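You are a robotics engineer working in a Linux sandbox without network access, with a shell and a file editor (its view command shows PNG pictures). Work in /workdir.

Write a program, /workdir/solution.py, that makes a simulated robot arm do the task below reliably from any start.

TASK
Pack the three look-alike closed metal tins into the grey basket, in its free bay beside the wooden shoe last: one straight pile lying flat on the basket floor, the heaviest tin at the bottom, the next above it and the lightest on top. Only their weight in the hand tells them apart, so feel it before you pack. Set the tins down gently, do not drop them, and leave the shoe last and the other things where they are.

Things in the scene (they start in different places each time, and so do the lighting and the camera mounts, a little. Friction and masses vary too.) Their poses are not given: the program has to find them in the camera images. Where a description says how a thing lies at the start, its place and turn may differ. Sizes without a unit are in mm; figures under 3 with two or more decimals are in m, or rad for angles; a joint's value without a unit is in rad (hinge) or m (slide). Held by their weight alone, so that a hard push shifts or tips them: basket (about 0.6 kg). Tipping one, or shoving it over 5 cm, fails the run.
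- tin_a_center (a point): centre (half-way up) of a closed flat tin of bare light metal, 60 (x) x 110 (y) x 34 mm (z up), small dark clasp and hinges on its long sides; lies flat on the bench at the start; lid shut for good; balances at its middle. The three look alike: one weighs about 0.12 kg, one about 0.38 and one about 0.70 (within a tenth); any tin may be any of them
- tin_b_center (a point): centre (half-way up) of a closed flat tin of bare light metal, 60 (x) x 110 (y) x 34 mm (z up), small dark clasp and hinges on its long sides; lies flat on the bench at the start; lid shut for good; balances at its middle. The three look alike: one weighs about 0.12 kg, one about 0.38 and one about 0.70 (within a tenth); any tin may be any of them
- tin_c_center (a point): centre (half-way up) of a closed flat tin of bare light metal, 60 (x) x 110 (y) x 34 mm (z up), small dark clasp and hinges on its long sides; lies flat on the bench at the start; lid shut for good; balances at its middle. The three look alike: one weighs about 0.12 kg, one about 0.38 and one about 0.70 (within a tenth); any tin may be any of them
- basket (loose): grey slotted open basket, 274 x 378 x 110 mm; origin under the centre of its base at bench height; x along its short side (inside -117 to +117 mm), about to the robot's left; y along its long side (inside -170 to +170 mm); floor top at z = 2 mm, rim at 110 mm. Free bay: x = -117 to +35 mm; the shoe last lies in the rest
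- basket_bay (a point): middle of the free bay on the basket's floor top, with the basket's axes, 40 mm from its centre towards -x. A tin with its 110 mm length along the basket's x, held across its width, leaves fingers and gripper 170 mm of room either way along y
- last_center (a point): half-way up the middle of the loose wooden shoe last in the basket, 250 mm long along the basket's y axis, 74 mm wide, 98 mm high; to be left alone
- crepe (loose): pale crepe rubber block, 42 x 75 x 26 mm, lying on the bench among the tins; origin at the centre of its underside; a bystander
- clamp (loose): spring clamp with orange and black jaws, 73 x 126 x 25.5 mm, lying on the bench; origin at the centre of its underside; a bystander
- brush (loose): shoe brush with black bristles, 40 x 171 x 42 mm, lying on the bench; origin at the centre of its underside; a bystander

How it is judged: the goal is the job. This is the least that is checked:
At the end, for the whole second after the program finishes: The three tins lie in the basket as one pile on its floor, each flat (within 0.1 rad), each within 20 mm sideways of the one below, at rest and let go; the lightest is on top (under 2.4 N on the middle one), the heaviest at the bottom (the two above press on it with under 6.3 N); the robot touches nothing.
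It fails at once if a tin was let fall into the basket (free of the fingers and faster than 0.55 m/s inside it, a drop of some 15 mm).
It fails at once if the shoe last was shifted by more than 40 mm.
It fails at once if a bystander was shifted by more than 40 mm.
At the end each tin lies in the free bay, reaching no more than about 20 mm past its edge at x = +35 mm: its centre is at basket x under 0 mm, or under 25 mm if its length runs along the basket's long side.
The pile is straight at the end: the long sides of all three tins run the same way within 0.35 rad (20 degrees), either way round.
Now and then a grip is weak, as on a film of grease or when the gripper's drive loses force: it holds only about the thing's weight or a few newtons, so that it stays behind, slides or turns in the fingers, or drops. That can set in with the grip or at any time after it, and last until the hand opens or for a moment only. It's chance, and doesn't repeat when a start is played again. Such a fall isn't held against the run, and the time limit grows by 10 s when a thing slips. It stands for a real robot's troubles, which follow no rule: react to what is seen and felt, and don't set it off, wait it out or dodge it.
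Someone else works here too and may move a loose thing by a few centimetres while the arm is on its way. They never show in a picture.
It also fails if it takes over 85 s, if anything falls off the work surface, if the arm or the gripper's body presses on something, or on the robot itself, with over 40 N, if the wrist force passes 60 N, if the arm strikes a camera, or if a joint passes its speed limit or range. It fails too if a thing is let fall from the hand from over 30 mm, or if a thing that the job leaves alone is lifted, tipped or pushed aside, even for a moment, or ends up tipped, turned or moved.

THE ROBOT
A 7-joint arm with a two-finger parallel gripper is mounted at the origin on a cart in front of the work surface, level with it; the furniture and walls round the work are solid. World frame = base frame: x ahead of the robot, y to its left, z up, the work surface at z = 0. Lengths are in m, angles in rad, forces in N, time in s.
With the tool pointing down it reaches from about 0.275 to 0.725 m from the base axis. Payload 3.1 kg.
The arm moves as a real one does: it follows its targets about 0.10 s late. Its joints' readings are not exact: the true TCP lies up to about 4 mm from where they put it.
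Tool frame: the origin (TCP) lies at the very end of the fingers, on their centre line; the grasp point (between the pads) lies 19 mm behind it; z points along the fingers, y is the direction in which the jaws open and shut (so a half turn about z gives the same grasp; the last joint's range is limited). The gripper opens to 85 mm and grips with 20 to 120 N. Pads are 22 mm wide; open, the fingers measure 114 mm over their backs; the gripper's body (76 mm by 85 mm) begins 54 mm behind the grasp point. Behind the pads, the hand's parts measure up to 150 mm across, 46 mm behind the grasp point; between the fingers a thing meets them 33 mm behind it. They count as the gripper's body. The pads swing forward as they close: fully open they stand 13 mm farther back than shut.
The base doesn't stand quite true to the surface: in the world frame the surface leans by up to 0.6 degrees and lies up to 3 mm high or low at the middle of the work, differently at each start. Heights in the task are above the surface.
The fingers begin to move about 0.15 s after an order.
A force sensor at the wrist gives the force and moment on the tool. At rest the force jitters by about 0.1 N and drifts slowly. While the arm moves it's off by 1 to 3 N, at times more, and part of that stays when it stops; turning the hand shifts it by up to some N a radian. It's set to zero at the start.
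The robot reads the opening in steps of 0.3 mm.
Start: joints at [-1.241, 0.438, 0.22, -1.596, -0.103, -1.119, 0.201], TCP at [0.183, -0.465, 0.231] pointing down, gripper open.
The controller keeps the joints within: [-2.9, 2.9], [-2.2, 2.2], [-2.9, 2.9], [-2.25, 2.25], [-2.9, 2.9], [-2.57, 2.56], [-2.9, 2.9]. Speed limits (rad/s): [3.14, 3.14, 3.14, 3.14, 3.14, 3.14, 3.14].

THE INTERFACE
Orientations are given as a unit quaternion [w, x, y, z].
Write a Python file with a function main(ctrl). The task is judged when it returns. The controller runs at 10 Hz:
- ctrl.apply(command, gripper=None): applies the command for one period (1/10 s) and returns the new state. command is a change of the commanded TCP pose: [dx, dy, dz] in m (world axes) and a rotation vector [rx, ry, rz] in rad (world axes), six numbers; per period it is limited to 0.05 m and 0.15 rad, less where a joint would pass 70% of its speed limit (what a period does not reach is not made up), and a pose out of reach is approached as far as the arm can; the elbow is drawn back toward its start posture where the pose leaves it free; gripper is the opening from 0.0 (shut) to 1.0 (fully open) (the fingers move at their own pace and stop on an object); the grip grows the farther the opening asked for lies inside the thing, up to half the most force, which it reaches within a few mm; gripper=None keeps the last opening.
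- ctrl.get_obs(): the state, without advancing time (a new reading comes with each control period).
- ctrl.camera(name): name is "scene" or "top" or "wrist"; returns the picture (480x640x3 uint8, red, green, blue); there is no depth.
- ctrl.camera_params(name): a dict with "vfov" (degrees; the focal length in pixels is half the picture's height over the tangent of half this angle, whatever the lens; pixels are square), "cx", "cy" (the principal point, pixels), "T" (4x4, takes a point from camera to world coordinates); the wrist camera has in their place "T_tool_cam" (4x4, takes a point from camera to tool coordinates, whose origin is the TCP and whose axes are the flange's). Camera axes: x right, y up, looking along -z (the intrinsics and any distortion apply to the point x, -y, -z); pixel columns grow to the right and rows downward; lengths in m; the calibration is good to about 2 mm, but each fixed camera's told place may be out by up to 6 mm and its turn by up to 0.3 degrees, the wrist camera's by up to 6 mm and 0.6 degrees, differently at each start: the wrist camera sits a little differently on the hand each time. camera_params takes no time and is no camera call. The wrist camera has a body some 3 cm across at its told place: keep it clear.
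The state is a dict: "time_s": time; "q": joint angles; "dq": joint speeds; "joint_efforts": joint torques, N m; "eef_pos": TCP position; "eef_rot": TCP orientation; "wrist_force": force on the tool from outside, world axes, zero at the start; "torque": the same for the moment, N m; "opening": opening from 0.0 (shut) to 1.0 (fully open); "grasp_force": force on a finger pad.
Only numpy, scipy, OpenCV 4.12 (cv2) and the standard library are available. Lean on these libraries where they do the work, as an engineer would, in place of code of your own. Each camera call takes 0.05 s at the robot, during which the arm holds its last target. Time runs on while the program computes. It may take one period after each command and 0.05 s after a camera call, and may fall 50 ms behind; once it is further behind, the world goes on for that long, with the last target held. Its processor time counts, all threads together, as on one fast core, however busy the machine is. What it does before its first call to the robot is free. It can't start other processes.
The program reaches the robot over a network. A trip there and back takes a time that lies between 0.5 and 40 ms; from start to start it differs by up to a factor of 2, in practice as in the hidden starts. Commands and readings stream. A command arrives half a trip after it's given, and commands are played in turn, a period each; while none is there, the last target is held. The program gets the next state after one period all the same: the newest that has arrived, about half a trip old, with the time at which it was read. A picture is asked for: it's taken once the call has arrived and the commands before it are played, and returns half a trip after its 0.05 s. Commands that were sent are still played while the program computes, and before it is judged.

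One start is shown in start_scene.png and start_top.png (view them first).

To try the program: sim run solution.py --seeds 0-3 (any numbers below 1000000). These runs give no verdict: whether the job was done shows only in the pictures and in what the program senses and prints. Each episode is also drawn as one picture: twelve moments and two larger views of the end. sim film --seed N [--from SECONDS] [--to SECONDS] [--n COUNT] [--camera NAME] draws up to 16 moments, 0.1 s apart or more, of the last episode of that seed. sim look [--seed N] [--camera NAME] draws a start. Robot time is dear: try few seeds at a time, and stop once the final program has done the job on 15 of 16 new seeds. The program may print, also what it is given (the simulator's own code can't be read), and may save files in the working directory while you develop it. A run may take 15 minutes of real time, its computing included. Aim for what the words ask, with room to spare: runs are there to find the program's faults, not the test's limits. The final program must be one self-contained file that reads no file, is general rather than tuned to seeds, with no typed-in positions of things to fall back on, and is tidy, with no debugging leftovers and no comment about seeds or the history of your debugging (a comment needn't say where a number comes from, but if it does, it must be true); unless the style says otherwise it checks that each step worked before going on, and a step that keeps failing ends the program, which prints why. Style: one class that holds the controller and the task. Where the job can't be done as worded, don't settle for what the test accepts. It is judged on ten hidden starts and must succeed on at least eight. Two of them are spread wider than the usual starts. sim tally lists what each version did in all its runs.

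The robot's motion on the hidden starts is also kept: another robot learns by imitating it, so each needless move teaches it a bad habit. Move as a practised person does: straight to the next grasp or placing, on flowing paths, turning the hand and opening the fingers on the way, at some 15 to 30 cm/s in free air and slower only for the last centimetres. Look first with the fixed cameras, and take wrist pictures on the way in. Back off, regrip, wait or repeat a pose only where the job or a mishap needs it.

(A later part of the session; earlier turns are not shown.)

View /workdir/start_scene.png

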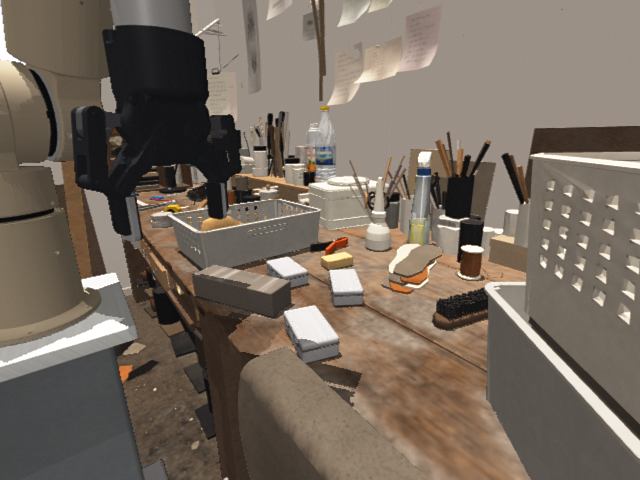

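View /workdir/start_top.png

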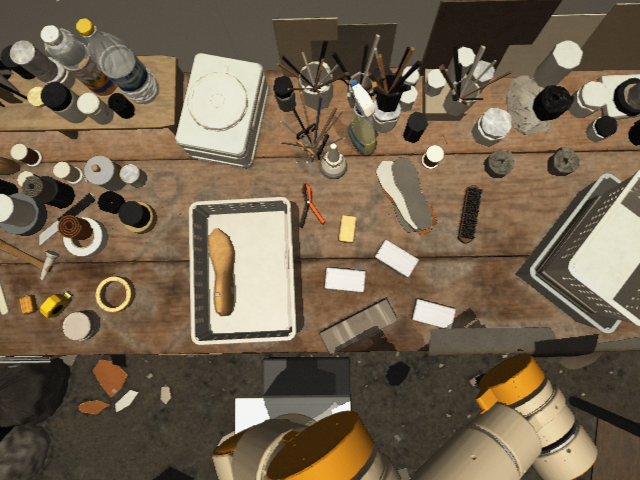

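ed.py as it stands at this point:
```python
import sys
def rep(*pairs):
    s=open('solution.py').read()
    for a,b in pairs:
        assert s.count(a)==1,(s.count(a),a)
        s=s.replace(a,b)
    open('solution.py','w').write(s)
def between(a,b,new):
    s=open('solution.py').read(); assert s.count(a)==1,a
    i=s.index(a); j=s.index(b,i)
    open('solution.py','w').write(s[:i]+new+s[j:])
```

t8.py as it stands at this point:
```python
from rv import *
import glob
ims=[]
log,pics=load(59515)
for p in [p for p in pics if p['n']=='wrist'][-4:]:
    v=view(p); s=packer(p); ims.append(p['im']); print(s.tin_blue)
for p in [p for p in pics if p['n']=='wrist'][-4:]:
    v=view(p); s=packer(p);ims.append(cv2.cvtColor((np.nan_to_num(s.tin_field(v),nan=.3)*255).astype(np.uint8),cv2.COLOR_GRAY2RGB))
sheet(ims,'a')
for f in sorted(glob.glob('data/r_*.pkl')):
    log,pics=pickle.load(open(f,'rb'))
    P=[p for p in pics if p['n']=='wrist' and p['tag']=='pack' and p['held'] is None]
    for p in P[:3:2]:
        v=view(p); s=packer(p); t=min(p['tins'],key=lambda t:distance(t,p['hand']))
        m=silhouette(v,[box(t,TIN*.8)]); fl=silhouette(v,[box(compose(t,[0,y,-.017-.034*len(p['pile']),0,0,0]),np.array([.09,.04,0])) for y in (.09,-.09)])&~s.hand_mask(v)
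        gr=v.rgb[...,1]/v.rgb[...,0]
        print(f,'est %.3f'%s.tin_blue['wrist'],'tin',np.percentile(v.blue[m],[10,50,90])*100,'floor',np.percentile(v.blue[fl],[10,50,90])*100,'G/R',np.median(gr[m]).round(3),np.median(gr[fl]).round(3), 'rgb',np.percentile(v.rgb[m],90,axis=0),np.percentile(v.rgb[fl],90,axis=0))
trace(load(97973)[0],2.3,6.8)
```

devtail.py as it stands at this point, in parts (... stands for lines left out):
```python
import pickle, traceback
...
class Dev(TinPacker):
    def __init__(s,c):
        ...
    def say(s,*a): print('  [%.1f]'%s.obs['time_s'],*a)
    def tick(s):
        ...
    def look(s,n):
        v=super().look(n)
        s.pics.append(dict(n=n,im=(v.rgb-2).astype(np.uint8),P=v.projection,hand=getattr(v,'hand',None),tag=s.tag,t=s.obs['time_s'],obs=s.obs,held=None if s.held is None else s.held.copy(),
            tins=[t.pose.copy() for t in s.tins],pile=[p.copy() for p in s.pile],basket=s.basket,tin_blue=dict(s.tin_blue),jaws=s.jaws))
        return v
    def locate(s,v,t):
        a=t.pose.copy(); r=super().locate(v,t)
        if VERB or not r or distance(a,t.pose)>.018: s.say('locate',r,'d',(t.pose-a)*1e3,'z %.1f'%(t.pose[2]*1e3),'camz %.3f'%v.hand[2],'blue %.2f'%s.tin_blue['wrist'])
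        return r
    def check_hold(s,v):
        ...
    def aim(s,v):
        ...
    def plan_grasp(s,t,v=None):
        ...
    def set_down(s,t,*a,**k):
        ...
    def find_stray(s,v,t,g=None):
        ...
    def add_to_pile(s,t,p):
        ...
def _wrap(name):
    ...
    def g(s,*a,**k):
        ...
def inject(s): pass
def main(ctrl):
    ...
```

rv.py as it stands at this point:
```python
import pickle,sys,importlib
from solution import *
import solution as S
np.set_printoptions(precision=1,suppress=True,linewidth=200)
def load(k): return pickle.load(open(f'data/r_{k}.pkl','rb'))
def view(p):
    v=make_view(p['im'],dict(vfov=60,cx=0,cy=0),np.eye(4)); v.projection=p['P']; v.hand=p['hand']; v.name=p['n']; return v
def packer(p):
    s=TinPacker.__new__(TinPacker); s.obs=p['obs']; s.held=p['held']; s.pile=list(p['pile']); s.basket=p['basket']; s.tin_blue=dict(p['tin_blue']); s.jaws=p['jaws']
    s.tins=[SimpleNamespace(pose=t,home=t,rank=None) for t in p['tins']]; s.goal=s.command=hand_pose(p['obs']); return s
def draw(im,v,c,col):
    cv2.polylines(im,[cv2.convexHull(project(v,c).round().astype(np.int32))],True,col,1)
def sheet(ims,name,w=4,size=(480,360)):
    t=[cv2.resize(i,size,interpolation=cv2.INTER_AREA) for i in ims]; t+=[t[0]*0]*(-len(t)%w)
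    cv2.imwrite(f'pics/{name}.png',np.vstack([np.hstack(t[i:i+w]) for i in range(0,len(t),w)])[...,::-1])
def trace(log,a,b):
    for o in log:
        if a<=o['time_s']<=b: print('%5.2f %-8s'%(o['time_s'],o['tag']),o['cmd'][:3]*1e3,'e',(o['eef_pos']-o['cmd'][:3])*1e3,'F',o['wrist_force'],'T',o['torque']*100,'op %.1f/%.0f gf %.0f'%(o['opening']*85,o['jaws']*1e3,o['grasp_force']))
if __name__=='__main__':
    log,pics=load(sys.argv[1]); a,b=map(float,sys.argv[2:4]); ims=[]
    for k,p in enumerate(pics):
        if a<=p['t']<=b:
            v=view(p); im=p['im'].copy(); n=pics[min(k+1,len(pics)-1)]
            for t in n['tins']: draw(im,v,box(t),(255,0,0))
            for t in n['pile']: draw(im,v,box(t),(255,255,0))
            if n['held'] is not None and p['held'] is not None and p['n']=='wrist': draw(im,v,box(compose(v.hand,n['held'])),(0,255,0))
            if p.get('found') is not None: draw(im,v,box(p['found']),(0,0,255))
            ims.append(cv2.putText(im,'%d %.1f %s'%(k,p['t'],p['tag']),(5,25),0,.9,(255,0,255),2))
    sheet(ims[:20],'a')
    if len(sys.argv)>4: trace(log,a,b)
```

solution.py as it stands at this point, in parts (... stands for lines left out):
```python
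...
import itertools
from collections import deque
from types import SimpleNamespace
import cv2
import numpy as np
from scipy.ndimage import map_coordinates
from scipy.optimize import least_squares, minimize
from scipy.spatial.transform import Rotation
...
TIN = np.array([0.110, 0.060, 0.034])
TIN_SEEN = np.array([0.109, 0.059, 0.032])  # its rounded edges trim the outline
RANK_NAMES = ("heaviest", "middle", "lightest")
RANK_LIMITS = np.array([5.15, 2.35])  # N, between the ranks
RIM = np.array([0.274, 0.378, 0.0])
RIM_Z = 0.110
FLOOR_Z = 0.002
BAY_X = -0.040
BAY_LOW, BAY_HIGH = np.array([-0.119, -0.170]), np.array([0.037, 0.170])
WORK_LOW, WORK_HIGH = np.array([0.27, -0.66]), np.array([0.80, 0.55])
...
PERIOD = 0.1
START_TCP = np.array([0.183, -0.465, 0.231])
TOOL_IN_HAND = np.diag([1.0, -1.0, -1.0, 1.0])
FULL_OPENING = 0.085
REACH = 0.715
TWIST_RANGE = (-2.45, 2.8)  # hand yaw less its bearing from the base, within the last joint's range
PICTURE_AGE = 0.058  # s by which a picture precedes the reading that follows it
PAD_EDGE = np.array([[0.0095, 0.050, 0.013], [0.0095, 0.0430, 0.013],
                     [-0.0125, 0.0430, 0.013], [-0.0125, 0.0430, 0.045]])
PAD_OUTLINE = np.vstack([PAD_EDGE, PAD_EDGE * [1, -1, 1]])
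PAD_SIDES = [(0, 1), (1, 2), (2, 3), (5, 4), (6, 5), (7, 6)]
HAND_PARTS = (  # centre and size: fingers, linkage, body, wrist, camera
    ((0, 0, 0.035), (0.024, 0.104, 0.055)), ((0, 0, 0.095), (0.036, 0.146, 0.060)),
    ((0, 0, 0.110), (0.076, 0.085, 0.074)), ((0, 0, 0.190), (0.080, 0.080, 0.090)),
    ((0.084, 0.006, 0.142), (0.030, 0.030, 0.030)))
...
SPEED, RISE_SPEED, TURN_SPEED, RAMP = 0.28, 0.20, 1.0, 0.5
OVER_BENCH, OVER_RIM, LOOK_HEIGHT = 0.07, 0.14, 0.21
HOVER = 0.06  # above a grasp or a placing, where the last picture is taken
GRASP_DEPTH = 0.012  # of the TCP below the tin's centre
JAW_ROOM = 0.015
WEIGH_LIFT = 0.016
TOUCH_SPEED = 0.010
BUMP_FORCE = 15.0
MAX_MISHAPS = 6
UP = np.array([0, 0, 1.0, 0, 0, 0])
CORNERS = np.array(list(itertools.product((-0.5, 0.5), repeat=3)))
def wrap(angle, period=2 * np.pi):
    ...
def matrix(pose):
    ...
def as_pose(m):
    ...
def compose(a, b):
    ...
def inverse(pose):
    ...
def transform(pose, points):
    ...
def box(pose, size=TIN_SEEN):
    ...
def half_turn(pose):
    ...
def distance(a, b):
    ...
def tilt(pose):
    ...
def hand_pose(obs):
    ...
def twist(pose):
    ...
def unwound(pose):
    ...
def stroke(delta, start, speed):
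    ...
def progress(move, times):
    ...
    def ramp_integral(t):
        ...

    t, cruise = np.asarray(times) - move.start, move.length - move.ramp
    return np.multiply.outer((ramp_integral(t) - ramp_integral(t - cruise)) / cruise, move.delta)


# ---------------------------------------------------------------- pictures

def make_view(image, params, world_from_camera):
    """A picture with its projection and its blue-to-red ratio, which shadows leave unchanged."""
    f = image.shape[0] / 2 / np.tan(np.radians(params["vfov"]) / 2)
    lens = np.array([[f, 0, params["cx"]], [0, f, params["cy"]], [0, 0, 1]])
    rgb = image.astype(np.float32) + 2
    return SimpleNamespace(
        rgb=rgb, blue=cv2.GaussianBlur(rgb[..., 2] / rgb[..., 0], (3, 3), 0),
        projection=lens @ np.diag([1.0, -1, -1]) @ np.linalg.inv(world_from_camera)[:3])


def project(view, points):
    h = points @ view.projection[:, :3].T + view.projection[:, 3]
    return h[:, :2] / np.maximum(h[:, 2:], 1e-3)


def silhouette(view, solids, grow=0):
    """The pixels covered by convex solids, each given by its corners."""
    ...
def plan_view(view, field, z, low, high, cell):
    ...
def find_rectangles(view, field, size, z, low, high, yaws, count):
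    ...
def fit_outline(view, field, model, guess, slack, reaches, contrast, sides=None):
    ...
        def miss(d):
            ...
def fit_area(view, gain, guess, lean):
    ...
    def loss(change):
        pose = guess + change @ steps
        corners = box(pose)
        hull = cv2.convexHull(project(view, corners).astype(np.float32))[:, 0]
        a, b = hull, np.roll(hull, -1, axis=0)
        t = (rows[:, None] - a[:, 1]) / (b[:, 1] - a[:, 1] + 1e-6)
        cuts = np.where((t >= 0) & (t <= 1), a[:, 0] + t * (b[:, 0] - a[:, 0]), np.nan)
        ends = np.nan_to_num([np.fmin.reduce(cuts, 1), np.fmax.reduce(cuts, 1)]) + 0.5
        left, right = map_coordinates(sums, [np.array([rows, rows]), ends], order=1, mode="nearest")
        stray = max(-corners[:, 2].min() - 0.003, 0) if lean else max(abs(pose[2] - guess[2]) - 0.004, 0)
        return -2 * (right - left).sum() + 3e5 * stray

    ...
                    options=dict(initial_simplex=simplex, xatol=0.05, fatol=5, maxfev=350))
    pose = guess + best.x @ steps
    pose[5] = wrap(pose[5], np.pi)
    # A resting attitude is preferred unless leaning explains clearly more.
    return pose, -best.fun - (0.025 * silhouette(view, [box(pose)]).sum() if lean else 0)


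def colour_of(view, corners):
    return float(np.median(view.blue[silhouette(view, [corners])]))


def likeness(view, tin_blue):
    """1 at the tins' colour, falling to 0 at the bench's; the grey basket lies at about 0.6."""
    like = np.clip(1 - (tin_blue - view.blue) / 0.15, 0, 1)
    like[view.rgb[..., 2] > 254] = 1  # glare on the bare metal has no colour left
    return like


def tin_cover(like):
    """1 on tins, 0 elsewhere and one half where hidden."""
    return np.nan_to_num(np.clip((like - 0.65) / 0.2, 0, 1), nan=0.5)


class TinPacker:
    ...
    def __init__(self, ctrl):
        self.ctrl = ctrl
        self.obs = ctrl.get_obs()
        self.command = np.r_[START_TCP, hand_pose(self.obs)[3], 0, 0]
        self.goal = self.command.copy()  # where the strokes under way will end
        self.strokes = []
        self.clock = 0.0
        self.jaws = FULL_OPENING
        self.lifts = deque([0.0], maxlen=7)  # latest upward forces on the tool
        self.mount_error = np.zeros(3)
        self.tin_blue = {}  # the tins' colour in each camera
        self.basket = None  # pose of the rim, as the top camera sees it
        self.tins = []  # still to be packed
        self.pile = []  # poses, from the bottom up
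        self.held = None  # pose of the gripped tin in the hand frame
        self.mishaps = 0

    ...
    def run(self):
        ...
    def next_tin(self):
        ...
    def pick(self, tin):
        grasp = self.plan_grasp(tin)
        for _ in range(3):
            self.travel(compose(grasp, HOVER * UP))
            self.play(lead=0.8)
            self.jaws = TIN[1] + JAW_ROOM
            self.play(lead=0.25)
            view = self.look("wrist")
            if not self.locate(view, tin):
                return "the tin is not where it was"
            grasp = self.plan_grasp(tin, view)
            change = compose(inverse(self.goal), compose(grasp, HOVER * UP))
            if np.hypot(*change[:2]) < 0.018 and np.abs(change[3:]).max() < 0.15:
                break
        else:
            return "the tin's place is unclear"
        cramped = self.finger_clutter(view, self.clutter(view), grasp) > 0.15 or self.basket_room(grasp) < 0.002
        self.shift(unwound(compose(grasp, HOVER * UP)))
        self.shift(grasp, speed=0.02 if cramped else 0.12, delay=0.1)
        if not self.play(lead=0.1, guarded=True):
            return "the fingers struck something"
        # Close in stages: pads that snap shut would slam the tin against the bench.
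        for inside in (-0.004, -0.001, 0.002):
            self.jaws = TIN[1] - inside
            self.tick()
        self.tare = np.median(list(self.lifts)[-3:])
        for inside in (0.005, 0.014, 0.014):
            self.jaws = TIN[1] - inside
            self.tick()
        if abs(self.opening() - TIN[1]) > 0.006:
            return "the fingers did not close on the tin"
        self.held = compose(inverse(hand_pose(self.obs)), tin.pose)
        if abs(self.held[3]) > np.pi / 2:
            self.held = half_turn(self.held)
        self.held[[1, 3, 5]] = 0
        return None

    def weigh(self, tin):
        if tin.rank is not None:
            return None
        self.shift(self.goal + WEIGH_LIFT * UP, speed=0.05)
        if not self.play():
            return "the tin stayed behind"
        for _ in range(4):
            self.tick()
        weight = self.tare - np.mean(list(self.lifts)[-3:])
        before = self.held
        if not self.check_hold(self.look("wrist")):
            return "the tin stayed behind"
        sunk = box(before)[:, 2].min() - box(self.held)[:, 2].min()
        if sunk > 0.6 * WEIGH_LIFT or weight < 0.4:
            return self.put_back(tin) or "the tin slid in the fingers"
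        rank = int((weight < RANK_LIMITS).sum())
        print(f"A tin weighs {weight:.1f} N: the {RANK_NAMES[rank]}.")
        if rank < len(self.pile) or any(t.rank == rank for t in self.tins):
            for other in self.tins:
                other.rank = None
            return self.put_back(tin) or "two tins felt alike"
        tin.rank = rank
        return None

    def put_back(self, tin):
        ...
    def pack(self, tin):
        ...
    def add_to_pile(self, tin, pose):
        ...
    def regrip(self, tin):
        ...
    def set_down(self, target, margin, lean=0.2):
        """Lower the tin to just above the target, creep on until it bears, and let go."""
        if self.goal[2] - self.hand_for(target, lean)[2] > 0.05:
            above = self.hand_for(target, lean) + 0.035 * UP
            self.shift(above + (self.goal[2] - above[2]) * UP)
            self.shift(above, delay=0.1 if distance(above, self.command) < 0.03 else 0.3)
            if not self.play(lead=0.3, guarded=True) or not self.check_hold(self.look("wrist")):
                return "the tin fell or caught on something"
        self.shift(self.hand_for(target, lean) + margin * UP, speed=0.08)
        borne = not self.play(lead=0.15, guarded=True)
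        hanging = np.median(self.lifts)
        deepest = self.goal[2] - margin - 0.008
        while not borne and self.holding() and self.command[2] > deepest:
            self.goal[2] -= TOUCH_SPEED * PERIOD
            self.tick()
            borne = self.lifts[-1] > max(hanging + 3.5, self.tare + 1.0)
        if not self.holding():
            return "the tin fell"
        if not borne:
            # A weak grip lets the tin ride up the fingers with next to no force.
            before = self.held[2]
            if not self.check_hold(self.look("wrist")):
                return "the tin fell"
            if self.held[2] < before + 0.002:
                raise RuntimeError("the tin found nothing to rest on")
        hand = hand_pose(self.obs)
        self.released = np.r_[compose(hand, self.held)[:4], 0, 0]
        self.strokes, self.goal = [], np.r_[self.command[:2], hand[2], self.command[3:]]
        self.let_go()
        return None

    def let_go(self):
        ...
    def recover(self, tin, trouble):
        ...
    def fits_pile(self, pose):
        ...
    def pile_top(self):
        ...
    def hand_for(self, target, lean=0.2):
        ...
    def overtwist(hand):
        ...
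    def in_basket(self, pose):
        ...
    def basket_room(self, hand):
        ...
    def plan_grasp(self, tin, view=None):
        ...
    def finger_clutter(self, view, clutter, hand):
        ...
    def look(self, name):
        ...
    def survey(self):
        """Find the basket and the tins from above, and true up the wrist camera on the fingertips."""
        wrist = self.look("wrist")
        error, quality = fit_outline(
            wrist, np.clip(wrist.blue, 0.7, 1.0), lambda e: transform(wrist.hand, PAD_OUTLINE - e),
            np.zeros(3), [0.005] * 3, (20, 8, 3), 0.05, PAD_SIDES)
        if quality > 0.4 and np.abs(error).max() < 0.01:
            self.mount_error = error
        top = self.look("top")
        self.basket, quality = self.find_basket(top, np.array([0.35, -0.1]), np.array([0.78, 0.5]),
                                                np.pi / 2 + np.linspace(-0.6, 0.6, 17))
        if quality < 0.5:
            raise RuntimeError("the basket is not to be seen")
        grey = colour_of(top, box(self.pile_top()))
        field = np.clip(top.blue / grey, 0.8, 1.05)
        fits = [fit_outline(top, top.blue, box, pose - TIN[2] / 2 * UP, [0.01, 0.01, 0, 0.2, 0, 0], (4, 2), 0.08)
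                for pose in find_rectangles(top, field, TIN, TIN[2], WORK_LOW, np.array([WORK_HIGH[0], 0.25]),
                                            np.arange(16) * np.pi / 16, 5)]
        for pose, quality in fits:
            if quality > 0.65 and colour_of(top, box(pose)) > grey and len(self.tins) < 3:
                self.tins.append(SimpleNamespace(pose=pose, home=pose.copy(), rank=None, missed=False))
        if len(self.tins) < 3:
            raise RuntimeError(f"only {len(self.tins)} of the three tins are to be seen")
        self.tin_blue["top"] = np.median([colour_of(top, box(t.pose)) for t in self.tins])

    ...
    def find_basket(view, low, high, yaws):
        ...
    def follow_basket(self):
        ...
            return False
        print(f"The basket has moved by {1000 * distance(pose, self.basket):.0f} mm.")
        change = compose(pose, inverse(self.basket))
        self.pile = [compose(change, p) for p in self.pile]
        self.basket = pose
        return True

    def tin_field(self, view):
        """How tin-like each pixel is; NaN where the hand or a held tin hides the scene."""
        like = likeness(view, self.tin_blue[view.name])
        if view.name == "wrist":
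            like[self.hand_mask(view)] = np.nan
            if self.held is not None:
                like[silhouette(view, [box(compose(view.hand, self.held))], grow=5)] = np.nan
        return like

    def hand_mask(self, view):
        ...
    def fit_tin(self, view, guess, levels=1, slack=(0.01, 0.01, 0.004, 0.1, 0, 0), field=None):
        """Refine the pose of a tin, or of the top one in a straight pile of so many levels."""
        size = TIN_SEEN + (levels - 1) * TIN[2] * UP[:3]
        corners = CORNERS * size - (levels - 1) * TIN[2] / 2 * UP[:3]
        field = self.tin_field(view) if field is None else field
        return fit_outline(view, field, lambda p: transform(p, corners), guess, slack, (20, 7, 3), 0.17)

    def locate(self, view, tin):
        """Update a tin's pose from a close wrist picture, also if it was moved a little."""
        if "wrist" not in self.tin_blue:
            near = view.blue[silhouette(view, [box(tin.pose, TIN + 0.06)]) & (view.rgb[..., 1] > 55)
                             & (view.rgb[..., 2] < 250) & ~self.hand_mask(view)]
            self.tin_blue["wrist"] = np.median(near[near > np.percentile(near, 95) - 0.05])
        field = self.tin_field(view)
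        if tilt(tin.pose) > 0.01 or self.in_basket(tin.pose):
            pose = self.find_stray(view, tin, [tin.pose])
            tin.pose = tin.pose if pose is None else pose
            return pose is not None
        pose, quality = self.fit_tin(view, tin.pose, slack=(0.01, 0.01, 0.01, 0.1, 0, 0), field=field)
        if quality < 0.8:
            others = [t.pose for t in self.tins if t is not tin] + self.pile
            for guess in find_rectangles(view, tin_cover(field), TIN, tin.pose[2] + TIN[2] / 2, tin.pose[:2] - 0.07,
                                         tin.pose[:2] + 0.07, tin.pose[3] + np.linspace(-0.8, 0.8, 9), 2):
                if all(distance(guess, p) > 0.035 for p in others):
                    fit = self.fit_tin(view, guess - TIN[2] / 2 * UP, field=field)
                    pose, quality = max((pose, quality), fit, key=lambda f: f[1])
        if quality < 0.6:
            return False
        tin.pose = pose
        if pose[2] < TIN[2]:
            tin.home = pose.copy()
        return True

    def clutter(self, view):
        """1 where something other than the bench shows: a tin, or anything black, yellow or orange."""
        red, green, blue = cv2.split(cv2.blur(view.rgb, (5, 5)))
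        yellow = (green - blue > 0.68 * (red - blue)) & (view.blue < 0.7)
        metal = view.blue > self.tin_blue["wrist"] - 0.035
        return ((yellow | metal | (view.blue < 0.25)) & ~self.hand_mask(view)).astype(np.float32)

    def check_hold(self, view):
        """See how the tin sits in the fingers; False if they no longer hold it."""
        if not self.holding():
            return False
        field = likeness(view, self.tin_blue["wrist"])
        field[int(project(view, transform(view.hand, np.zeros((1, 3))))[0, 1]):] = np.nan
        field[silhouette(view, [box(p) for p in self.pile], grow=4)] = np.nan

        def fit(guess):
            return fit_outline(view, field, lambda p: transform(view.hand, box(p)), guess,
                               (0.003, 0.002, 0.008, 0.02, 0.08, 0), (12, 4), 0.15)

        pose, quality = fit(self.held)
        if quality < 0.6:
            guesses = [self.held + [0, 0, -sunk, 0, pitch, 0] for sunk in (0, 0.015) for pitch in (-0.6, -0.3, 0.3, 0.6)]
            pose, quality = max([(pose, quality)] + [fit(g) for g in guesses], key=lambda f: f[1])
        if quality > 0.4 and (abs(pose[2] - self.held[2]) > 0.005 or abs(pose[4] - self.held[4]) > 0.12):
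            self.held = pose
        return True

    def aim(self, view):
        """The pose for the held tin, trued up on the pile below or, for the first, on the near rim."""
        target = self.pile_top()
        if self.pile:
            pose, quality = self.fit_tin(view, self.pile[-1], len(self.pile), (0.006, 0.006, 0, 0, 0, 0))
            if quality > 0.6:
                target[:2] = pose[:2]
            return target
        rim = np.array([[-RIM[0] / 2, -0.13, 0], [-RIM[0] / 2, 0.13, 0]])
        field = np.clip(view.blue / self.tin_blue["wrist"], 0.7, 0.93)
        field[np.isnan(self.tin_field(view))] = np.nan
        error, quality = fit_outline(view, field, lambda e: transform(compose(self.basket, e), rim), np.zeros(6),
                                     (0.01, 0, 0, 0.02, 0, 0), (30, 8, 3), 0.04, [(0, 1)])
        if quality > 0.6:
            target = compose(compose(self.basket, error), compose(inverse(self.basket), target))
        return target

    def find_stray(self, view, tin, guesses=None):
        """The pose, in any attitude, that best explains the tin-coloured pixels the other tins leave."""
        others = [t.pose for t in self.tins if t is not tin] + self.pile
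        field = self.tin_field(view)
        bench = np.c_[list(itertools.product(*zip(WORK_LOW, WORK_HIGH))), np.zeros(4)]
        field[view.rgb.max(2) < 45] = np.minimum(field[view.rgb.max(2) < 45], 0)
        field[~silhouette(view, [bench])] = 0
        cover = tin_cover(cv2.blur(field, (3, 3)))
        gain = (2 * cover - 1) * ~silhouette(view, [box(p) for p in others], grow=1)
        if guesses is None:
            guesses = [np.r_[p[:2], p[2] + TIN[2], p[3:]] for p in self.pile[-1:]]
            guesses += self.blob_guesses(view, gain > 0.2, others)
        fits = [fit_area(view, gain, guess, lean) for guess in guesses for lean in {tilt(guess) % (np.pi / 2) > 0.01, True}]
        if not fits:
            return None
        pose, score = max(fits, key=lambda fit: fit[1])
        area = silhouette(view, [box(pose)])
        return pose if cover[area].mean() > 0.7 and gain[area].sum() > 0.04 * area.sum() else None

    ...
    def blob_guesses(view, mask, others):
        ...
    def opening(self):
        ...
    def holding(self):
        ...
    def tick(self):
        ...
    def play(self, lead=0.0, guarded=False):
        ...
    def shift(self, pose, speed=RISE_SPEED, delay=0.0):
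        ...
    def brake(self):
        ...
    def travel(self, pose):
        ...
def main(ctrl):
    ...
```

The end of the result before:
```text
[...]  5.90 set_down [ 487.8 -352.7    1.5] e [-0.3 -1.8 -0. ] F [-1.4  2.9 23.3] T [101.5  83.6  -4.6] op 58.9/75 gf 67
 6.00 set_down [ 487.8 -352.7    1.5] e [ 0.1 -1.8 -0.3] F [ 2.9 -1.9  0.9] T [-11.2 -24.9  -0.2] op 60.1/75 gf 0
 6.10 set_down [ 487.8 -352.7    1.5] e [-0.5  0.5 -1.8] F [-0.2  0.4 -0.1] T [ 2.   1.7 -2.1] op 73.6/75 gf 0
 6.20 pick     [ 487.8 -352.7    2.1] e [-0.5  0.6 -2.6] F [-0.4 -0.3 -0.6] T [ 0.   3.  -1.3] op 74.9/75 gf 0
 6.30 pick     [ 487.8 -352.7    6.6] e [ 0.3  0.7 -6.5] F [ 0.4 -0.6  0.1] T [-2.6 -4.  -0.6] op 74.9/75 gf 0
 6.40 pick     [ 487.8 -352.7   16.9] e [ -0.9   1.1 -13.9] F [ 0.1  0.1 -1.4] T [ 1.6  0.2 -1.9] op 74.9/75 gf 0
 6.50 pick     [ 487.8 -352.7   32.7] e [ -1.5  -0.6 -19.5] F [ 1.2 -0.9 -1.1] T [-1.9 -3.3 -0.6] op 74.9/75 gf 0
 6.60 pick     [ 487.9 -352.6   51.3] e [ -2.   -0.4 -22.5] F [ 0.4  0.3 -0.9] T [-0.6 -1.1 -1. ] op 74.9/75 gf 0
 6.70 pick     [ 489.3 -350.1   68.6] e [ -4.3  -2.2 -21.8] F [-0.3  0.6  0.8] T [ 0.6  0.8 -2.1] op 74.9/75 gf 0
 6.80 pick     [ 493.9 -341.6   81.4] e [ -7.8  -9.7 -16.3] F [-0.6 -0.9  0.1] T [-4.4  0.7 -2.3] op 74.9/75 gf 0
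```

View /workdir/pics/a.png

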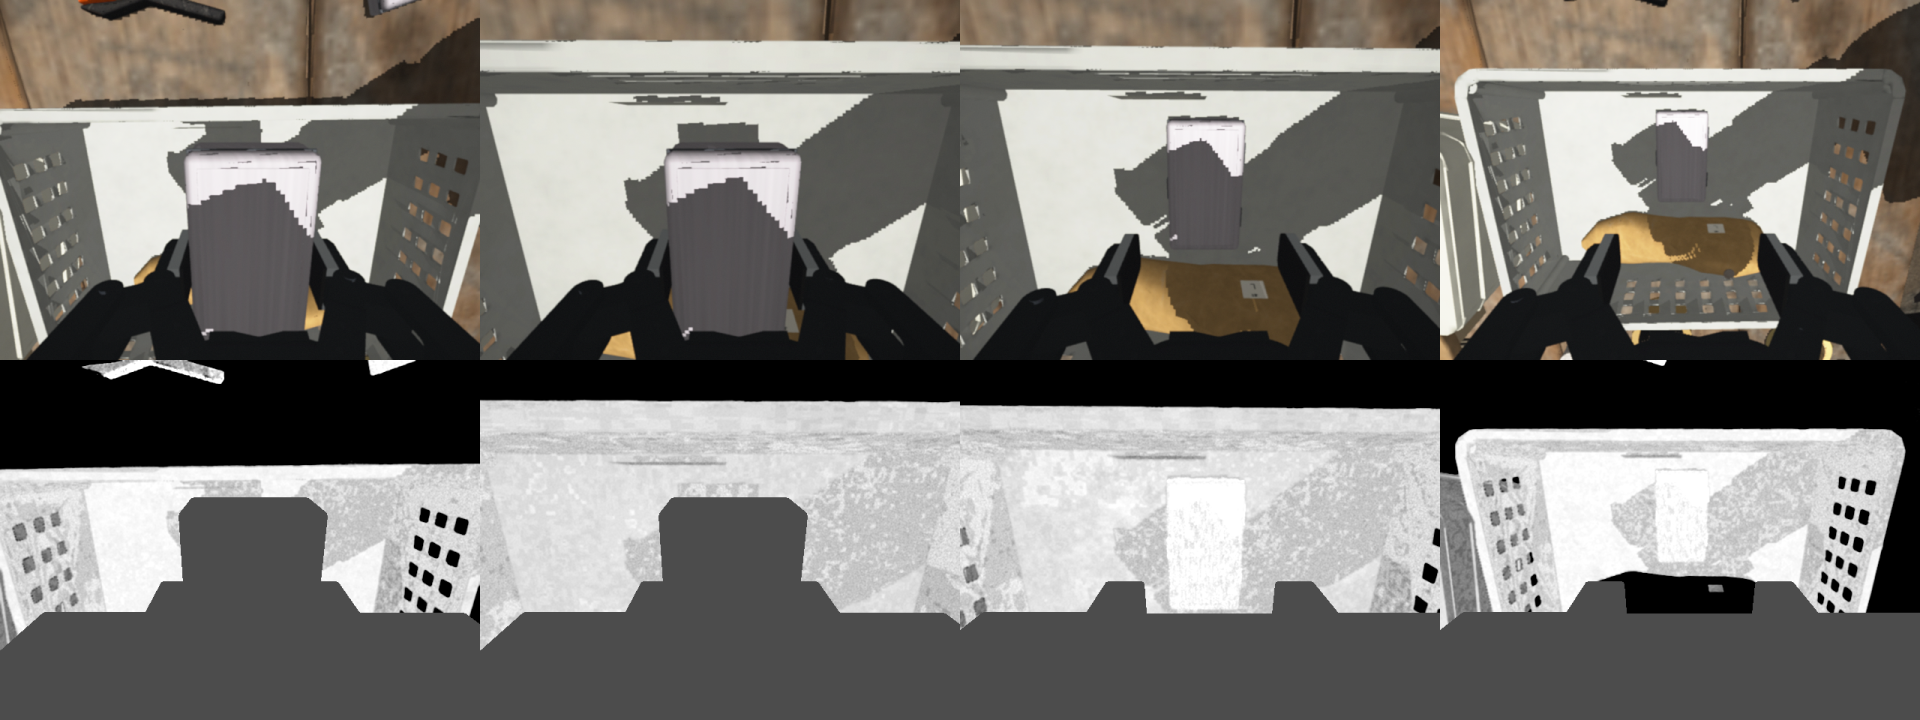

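```bash
cd /workdir; cat > e3.py <<'E'
from ed import *
between('''def make_view''','''def project(''','''def make_view(image, params, world_from_camera):
    """A picture with its projection and its tint: blue and green over red, which shadows leave alone."""
    f = image.shape[0] / 2 / np.tan(np.radians(params["vfov"]) / 2)
    lens = np.array([[f, 0, params["cx"]], [0, f, params["cy"]], [0, 0, 1]])
    red, green, blue = cv2.split(image.astype(np.float32) + 2)
    return SimpleNamespace(
        image=image, brightness=cv2.max(cv2.max(red, green), blue), glare=blue > 254,
        blue=cv2.GaussianBlur(blue / red, (3, 3), 0), green=cv2.GaussianBlur(green / red, (3, 3), 0),
        projection=lens @ np.diag([1.0, -1, -1]) @ np.linalg.inv(world_from_camera)[:3])


''')
between('''def colour_of''','''def tin_cover''','''def tint_of(view, mask):
    """The median tint of the masked pixels, without the burnt-out ones if enough others remain."""
    sound = mask & (view.brightness < 250)
    mask = sound if sound.sum() > 0.1 * mask.sum() else mask
    return np.array([np.median(view.blue[mask][::5]), np.median(view.green[mask][::5])])


''')
rep(("self.tin_blue = {}  # the tins' colour in each camera","self.tin_tint = {}  # by camera"),
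("grey = colour_of(top, box(self.pile_top()))","grey = tint_of(top, silhouette(top, [box(self.pile_top())]))[0]"),
("quality > 0.65 and colour_of(top, box(pose)) > grey and len(self.tins) < 3","quality > 0.65 and not self.in_basket(pose) and len(self.tins) < 3"),
('''self.tin_blue["top"] = np.median([colour_of(top, box(t.pose)) for t in self.tins])''','''self.tin_tint["top"] = tint_of(top, silhouette(top, [box(t.pose, 0.8 * TIN) for t in self.tins]))'''),
('''        like = likeness(view, self.tin_blue[view.name])
''','''        like = self.likeness(view)
'''),
('''    def tin_field(self, view):''','''    def likeness(self, view):
        """1 at the tins' tint, 0.6 at the basket's and 0 at the bench's."""
        blue, green = self.tin_tint[view.name]
        like = 1 - (blue - view.blue) / 0.15
        basket = silhouette(view, [box(self.basket - RIM_Z / 2 * UP, RIM + RIM_Z * UP[:3])])
        grey = basket & (like > 0) & (view.brightness > 55)
        if view.name == "wrist" and self.held is not None:
            grey &= ~silhouette(view, [box(compose(view.hand, self.held))])
        if grey.sum() > 3000:
            # Tin and basket are nearly the same grey: measure along the difference this picture shows.
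            axis = tint_of(view, grey) - (blue, green)
            axis /= max(axis @ axis, 0.02 ** 2)
            towards = cv2.blur((view.blue - blue) * axis[0] + (view.green - green) * axis[1], (3, 3))
            like = np.where(basket, np.minimum(np.maximum(1 - 0.4 * towards, 0.55), 2.5 * like + 0.6), like)
        return np.where(view.glare, 1, np.clip(like, 0, 1)).astype(np.float32)

    def tin_field(self, view):'''),
('''        field = likeness(view, self.tin_blue["wrist"])
''','''        self.tin_tint["wrist"] = tint_of(view, silhouette(view, [transform(view.hand, box(self.held, 0.5 * TIN))]))
        field = self.likeness(view)
'''),
('''view.blue / self.tin_blue["wrist"], 0.7, 0.93''','''view.blue / self.tin_tint["wrist"][0], 0.7, 0.93'''),
('''cv2.split(cv2.blur(view.rgb, (5, 5)))
        yellow = (green - blue > 0.68 * (red - blue)) & (view.blue < 0.7)
        metal = view.blue > self.tin_blue["wrist"] - 0.035
''','''XX'''),
('''        red, green, blue = XX''','''        yellow = (view.green - view.blue > 0.68 * (1 - view.blue)) & (view.blue < 0.7)
        metal = self.likeness(view) > 0.78
'''),
('''        field[view.rgb.max(2) < 45] = np.minimum(field[view.rgb.max(2) < 45], 0)
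''','''        field[view.brightness < 45] *= 0
'''),
('''            guesses = [np.r_[p[:2], p[2] + TIN[2], p[3:]] for p in self.pile[-1:]]
''','''            guesses = [tin.pose] + [p + TIN[2] * UP for p in self.pile[-1:]]
'''),
("for lean in {tilt(guess) % (np.pi / 2) > 0.01, True}]","for lean in {abs(wrap(tilt(guess), np.pi / 2)) > 0.01, True}]"),
('''        stray = max(-corners[:, 2].min() - 0.003, 0) if lean else max(abs(pose[2] - guess[2]) - 0.004, 0)
''','''        low = corners[:, 2].min()
        stray = max(-0.003 - low, low - RIM_Z, 0) if lean else max(abs(pose[2] - guess[2]) - 0.004, 0)
'''),
("np.median(list(self.lifts)[-3:])","np.median(list(self.lifts)[-4:])"),
("weight = self.tare - np.mean(list(self.lifts)[-3:])","weight = self.tare - np.mean(list(self.lifts)[-4:])"),
("weight < 0.4","weight < 0.2"),
("self.command[:2], hand[2], self.command[3:]","self.command[:2], hand[2] + 0.0005, self.command[3:]"),
)
between('''        if "wrist" not in self.tin_blue''','''        field = self.tin_field(view)
        if tilt''','''        if "wrist" not in self.tin_tint:
            near = silhouette(view, [box(tin.pose, TIN + 0.06)]) & (view.brightness > 55) & ~self.hand_mask(view)
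            self.tin_tint["wrist"] = tint_of(view, near & (view.blue > np.percentile(view.blue[near], 95) - 0.06))
''')
E
python3 e3.py
sed -i "s/(v.rgb-2).astype(np.uint8)/v.image/; s/tin_blue=dict(s.tin_blue)/tin_tint=dict(s.tin_tint)/; s/,'blue %.2f'%s.tin_blue\['wrist'\]//" devtail.py
sed -i "s/s.tin_blue=dict(p\['tin_blue'\])/s.tin_tint=dict(p.get('tin_tint',{}))/" rv.py
cat > t9.py <<'E'
from rv import *
import glob,time
ims=[]
for f in sorted(glob.glob('data/r_*.pkl')):
    log,pics=pickle.load(open(f,'rb')); tint={}; n=0
    for p in pics:
        if p['n']!='wrist' or not p['tins']: continue
        v=view(p); s=packer(p); s.tin_tint=tint; t0=time.time()
        if p['held'] is not None:
            s.check_hold(v)
            if p['tag']=='pack' and n==1: ims.append(s.likeness(v))
        elif p['tag']=='pack':
            t=min(p['tins'],key=lambda t:distance(t,p['hand']))
            r,q=s.fit_tin(v,t,len(s.pile)+1); print(f,(r-t)*1e3,round(q,2),'%.3f'%(time.time()-t0)); n+=1
            if n in(1,3): ims.append(s.likeness(v))
        elif p['tag']=='recover':
            s.pile=[]; t=min(s.tins,key=lambda t:distance(t.pose,p['hand'])); r=s.find_stray(v,t); print('stray',(r-t.pose)*1e3,time.time()-t0); ims.append(s.likeness(v))
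sheet([cv2.cvtColor((i*255).astype(np.uint8),cv2.COLOR_GRAY2RGB) for i in ims],'a',5,(384,288))
E
python3 t9.py
```

View /workdir/pics/a.png

```text
data/r_34884.pkl [ 1.1  0.8 -2.7  6.9  0.   0. ] 0.85 0.013
data/r_34884.pkl [ 0.8  0.3 -0.9  7.1  0.   0. ] 0.96 0.014
data/r_34884.pkl [ 1.2  1.2  1.2 -4.7  0.   0. ] 0.92 0.014
data/r_52846.pkl [ 0.9 -0.2 -2.9  3.3  0.   0. ] 0.99 0.014
data/r_52846.pkl [ 1.4  0.3 -0.3 -0.5  0.   0. ] 0.95 0.014
data/r_52846.pkl [ 1.2  1.6 -0.8  7.7  0.   0. ] 0.87 0.013
data/r_53353.pkl [-0.2  0.2 -1.5 -2.3  0.   0. ] 0.99 0.012
data/r_53353.pkl [ 0.4  0.2  1.1 -5.1  0.   0. ] 0.93 0.014
data/r_53353.pkl [ 0.1  0.8 -1.7 -8.8  0.   0. ] 0.92 0.013
data/r_59515.pkl [ 1.4  1.3 -1.6 -1.5  0.   0. ] 0.99 0.013
stray [   2.     1.4    1.2 3140.1    0.     0. ] 0.2644474506378174
data/r_85942.pkl [ 1.5  0.3 -2.8  2.5  0.   0. ] 0.99 0.015
data/r_85942.pkl [ 0.4  1.5 -1.8 -7.   0.   0. ] 0.97 0.013
data/r_85942.pkl [ 0.5  2.1 -3.4 -4.6  0.   0. ] 0.94 0.016
data/r_95805.pkl [ 1.3  0.   0.8 -1.6  0.   0. ] 0.97 0.014
data/r_95805.pkl [ 0.7 -0.8 -9.3  6.5  0.   0. ] 0.96 0.015
data/r_95805.pkl [  0.9  -5.2 -16.2  -1.5   0.    0. ] 0.96 0.016
data/r_97973.pkl [ 0.7  0.9 -2.2  3.3  0.   0. ] 1.0 0.013
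data/r_97973.pkl [ 0.7  2.  -0.2 -2.1  0.   0. ] 0.97 0.013
data/r_97973.pkl [ 0.4  1.7 -3.7 -5.9  0.   0. ] 0.89 0.013
```

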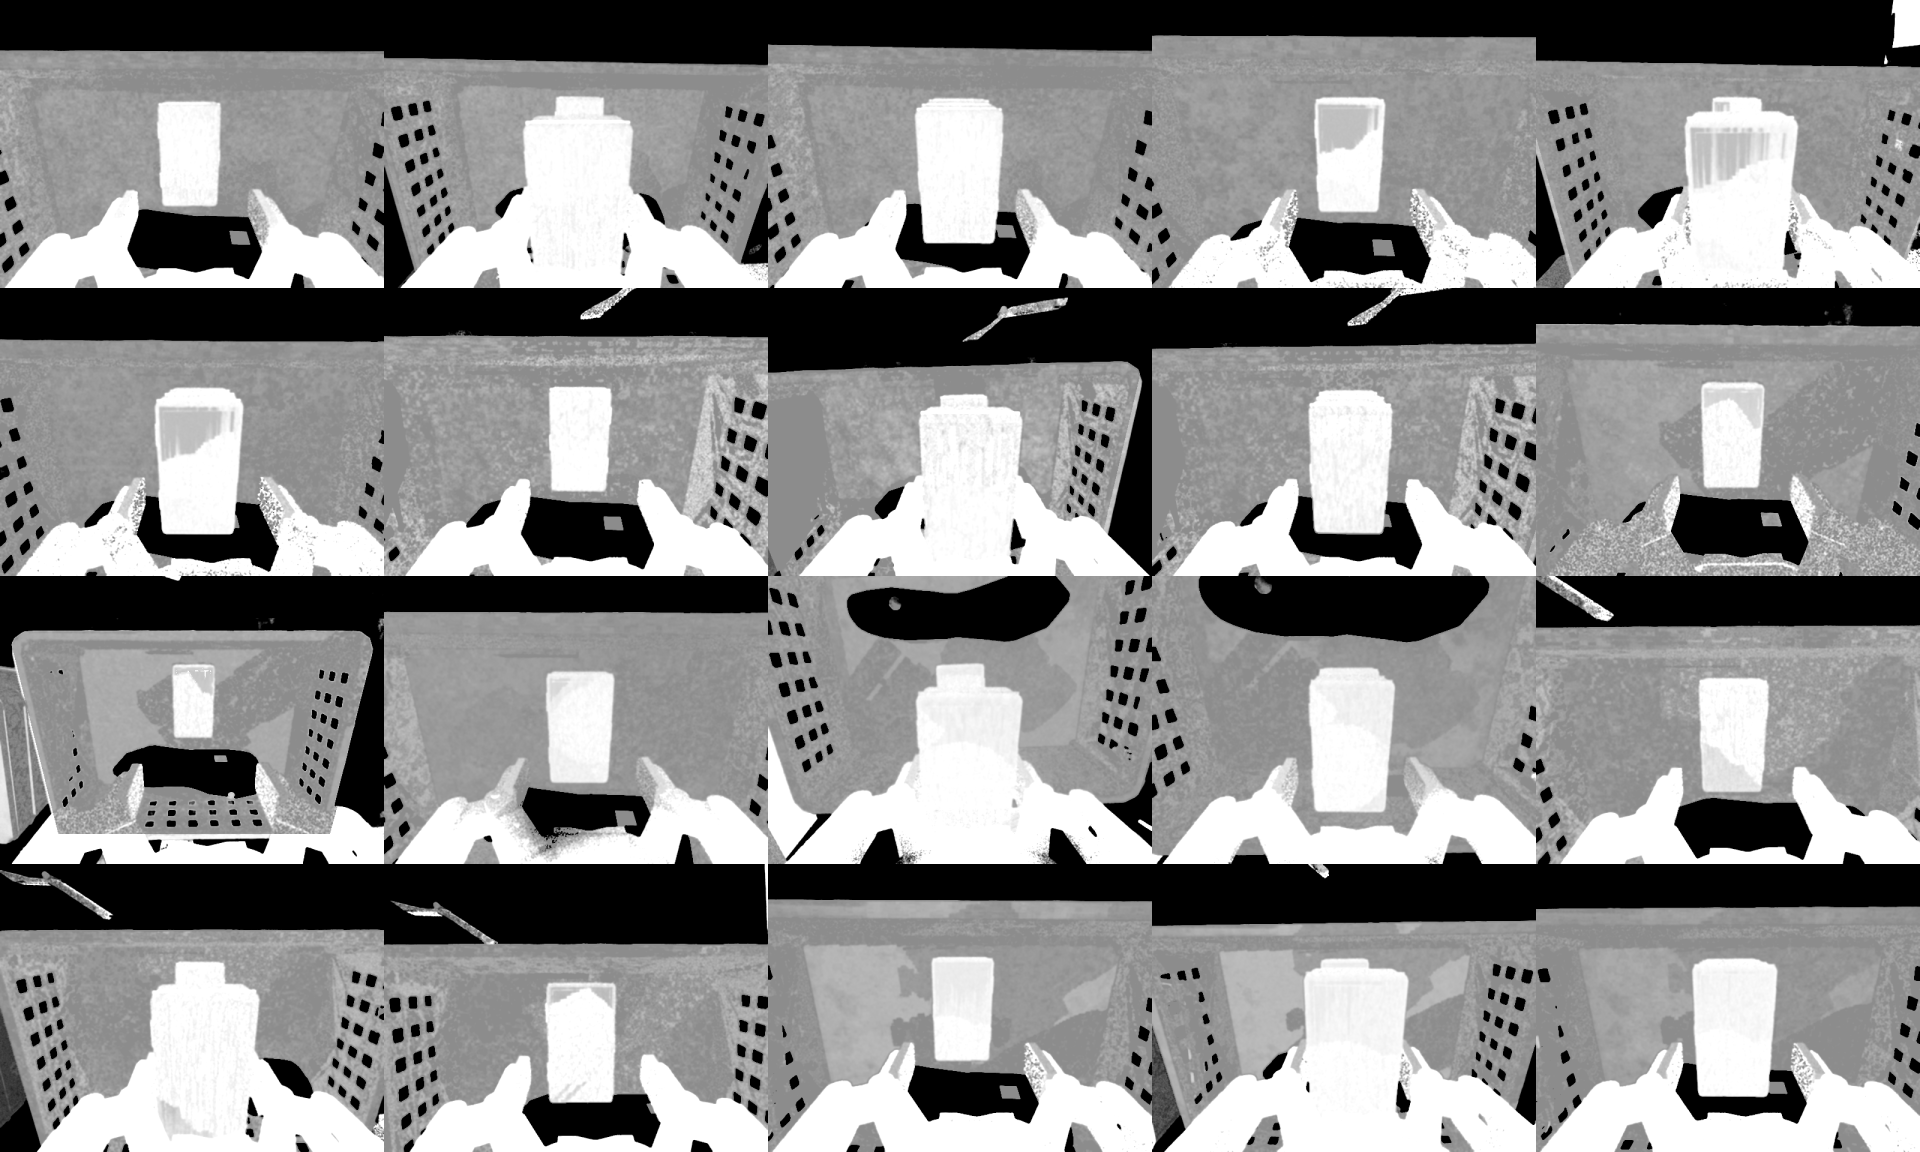

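```bash
cd /workdir; cat > e4.py <<'E'
from ed import *
rep((", glare=blue > 254,",","),
('''        like = 1 - (blue - view.blue) / 0.15
''','''        like = 1 - (blue - view.blue) / 0.15
        glare = view.image[..., 2] > 250  # highlights on the bare metal have no tint left
'''),
('''2.5 * like + 0.6), like)
''','''2.5 * like + 0.6), like)
            lit = max(np.percentile(view.image[..., 2][grey][::5], 85) + 6, 236)
            glare = np.where(basket, view.image[..., 2] > lit, glare)
'''),("np.where(view.glare,","np.where(glare,"))
E
python3 e4.py; python3 t9.py | awk '{print $NF, $(NF-1)}' | tr '\n' ';'; cat solution.py devtail.py inj.py > devi.py; sim run devi.py --seeds 7-12 | grep -v drawn
```

```text
0.019 0.85;0.018 0.96;0.018 0.92;0.020 0.99;0.017 0.95;0.017 0.87;0.018 0.99;0.015 0.93;0.015 0.92;0.015 0.99;0.2919752597808838 ];0.016 0.99;0.017 0.97;0.020 0.94;0.016 0.97;0.017 0.96;0.019 0.96;0.015 1.0;0.017 0.97;0.016 0.89;seed 7: ran (28.8 s, 1.38 s of it while the program computed)
  peaks (forces smoothed over 0.04 s; joint_speed as a share of its limit): {'wrist_N': 27.81, 'joint_speed': 0.4}
  printed:
    A tin weighs 3.7 N: the middle.
      [5.8] set down dz 0.0 peak 14
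    A tin weighs 6.8 N: the heaviest.
      [12.2] INJECT at basket x -125 z 160 pile 0
      [12.3] GRIP FORCE DROP 0.0 pack
    Mishap: the tin fell.
      [14.4] stray wrist [ -55.2  -74.1  136.6 -154.2  534.4 -391.5]
      [15.7] stray wrist None
      [15.7] locate False d [0. 0. 0. 0. 0. 0.] z 136.6 camz 0.195
    Mishap: the tin is not where it was.
      [17.4] stray wrist [ -55.2 -113.9   21.  1403.     0.     0. ]
      [20.0] stray wrist [ -58.9 -110.9   21.9 1396.8    0.     0. ]
      [20.0] grasp shifted [   24.      1.    -12.  -3141.6     0.    -80. ] room -6.4
      [24.3] GRIP FORCE DROP 0.14776511833133554 pack
      [24.7] INJECT at basket x -56 z 60 pile 0
      [24.9] GRIP FORCE DROP 0.0 pack
    Mishap: the tin fell.
      [27.1] stray wrist [  -40.   -125.3   145.8    -1.2   255.9 -1127.4]
    Traceback (most recent call last):
      File "/workdir/devi.py", line 943, in main
        try: d.run()
             ~~~~~^^
      File "/workdir/devi.py", line 320, in run
        self.recover(tin, trouble)
        ~~~~~~~~~~~~^^^^^^^^^^^^^^
      File "/workdir/devi.py", line 934, in g
        try: return f(s,*a,**k)
                    ~^^^^^^^^^^
      File "/workdir/devi.py", line 516, in recover
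        raise RuntimeError("a tin stands on edge")
    RuntimeError: a tin stands on edge
    
    key 63355 mount [-1.2 -1.3 -1.4]
seed 8: ran (38.81 s, 1.04 s of it while the program computed)
  peaks (forces smoothed over 0.04 s; joint_speed as a share of its limit): {'wrist_N': 24.62, 'joint_speed': 0.43}
  printed:
    A tin weighs 6.6 N: the heaviest.
      [10.4] set down dz 0.3 peak 13
      [11.3] piled, in basket [ -35.8   -0.   -90.7 3140.6]
      [13.7] grasp shifted [ -24.    -1.   -12.  3141.6    0.    80. ] room 3.5
    A tin weighs 0.7 N: the lightest.
      [17.6] set down dz 1.9 peak 11
    A tin weighs 3.5 N: the middle.
      [27.2] set down dz -1.5 peak 16
      [27.9] piled, in basket [ -35.8   -0.9  -58.3 3139.1]
      [30.3] grasp shifted [ -24.    -1.   -12.  3141.6    0.    80. ] room 5.7
      [32.5] INJECT at basket x -212 z 55 pile 2
      [32.8] GRIP FORCE DROP 16.07859916985717 pack
    Mishap: the tin fell.
      [35.1] stray wrist [ -90.5  -66.4  103.6 1855.2 -457.  -279.8]
      [37.0] stray wrist [ -57.5 -139.2  105.9  110.7 -898.4 1263.4]
    Traceback (most recent call last):
      File "/workdir/devi.py", line 943, in main
        try: d.run()
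             ~~~~~^^
      File "/workdir/devi.py", line 320, in run
        self.recover(tin, trouble)
        ~~~~~~~~~~~~^^^^^^^^^^^^^^
      File "/workdir/devi.py", line 934, in g
        try: return f(s,*a,**k)
                    ~^^^^^^^^^^
      File "/workdir/devi.py", line 516, in recover
        raise RuntimeError("a tin stands on edge")
    RuntimeError: a tin stands on edge
    
    key 17769 mount [ 0.3 -2.  -1.1]
seed 9: ran (14.0 s, 1.32 s of it while the program computed)
  peaks (forces smoothed over 0.04 s; joint_speed as a share of its limit): {'wrist_N': 13.19, 'joint_speed': 0.34}
  printed:
    A tin weighs 6.5 N: the heaviest.
      [7.1] INJECT at basket x -69 z 160 pile 0
      [7.4] GRIP FORCE DROP 0.0 set_down
    Mishap: the tin fell or caught on something.
      [9.5] stray wrist [  -6.5  -76.6   13.1 -499.1    0.     0. ]
      [10.7] stray wrist [  -6.9  -76.2   13.  -499.1    0.     0. ]
      [11.5] stray wrist [  -6.9  -76.    13.  -499.4    0.     0. ]
      [12.3] stray wrist [  -6.8  -76.1   13.  2642.     0.     0. ]
    Traceback (most recent call last):
      File "/workdir/devi.py", line 943, in main
        try: d.run()
             ~~~~~^^
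      File "/workdir/devi.py", line 320, in run
        self.recover(tin, trouble)
        ~~~~~~~~~~~~^^^^^^^^^^^^^^
      File "/workdir/devi.py", line 934, in g
        try: return f(s,*a,**k)
                    ~^^^^^^^^^^
      File "/workdir/devi.py", line 511, in recover
        raise RuntimeError("a tin is nowhere to be seen")
    RuntimeError: a tin is nowhere to be seen
    
    key 63657 mount [-1.   2.6 -3.8]
seed 10: ran (33.47 s, 0.08 s of it while the program computed)
  peaks (forces smoothed over 0.04 s; joint_speed as a share of its limit): {'wrist_N': 26.58, 'joint_speed': 0.27}
  printed:
    A tin weighs 6.6 N: the heaviest.
      [10.1] set down dz 3.6 peak 14
      [10.9] piled, in basket [  -40.6    -0.4   -87.4 -3132.5]
    A tin weighs 4.0 N: the middle.
    The basket has moved by 34 mm.
    The basket has moved by 35 mm.
      [20.6] set down dz -1.3 peak 15
      [21.3] piled, in basket [  -39.9    -3.7   -54.7 -3136.5]
    A tin weighs 1.2 N: the lightest.
      [31.1] set down dz 0.7 peak 14
      [31.6] piled, in basket [  -39.7    -4.6   -20.  -3130.8]
    Done: the three tins are piled in the basket.
    key 6367 mount [ 2.4 -3.5  2.5]
seed 11: ran (57.04 s, 1.12 s of it while the program computed)
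  peaks (forces smoothed over 0.04 s; joint_speed as a share of its limit): {'wrist_N': 19.32, 'joint_speed': 0.27}
  printed:
    A tin weighs 1.0 N: the lightest.
      [6.0] set down dz -0.0 peak 14
    A tin weighs 6.2 N: the heaviest.
      [11.6] INJECT at basket x -280 z 160 pile 0
      [11.8] GRIP FORCE DROP 0.0 pack
    Mishap: the tin fell.
      [13.9] stray wrist [-164.6  -26.6   13.    67.3    0.     0. ]
      [15.3] grasp shifted [ -24.     0.   -12.  3141.6    0.     0. ] room 12.1
    The basket has moved by 6 mm.
      [17.1] GRIP FORCE DROP 2.6375772804021835 pack
    Mishap: the tin fell.
      [19.6] stray wrist [-171.6  -18.    13.2   51.4    0.     0. ]
      [21.1] grasp shifted [  -16.     -0.    -12.  -3141.6     0.      0. ] room 11.4
      [23.2] INJECT at basket x -189 z 52 pile 0
      [23.4] GRIP FORCE DROP 0.0 pack
    Mishap: the tin fell.
      [25.7] stray wrist [-196.   -13.9   10.4    3.8    0.     0. ]
      [30.6] aim [ 1.7 10.9  0.   9. ]
      [34.0] set down dz -5.8 peak 9
      [34.8] piled, in basket [  -29.9     0.9   -96.8 -3133.4]
    A tin weighs 3.3 N: the middle.
      [44.1] set down dz 1.1 peak 16
      [44.8] piled, in basket [  -29.7     1.4   -61.8 -3133.9]
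      [54.6] set down dz 0.2 peak 19
      [55.2] piled, in basket [  -29.8     1.5   -27.6 -3139.9]
    Done: the three tins are piled in the basket.
    key 19635 mount [4.  1.8 1.9]
seed 12: ran (51.02 s, 0.93 s of it while the program computed)
  peaks (forces smoothed over 0.04 s; joint_speed as a share of its limit): {'wrist_N': 26.0, 'joint_speed': 0.4}
  printed:
    A tin weighs 0.8 N: the lightest.
      [6.0] set down dz 0.0 peak 11
    A tin weighs 3.5 N: the middle.
      [12.2] set down dz 0.1 peak 17
    A tin weighs 6.4 N: the heaviest.
      [17.4] INJECT at basket x -277 z 53 pile 0
      [17.6] GRIP FORCE DROP 2.757391110062599 pack
    Mishap: the tin fell.
      [20.0] stray wrist [-254.6  -26.    13.   407.5    0.     0. ]
      [27.8] set down dz -0.2 peak 17
      [28.7] piled, in basket [  -40.1    -0.9   -91.2 -3136.9]
      [37.3] set down dz 1.8 peak 14
      [38.0] piled, in basket [  -40.8    -1.8   -55.4 -3139.7]
      [45.6] INJECT at basket x -43 z 159 pile 2
      [45.8] GRIP FORCE DROP 1.71506013488397 set_down
    Mishap: the tin fell or caught on something.
      [48.1] stray wrist [  -55.5   -91.2    26.1  -285.3     0.  -1570.8]
      [49.4] stray wrist [  -54.9   -89.7    27.3  -273.5     0.  -1570.8]
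    Traceback (most recent call last):
      File "/workdir/devi.py", line 943, in main
        try: d.run()
             ~~~~~^^
      File "/workdir/devi.py", line 320, in run
        self.recover(tin, trouble)
        ~~~~~~~~~~~~^^^^^^^^^^^^^^
      File "/workdir/devi.py", line 934, in g
        try: return f(s,*a,**k)
                    ~^^^^^^^^^^
      File "/workdir/devi.py", line 516, in recover
        raise RuntimeError("a tin stands on edge")
    RuntimeError: a tin stands on edge
    
    key 61115 mount [-3.3 -0.3 -3.4]
6 run
```

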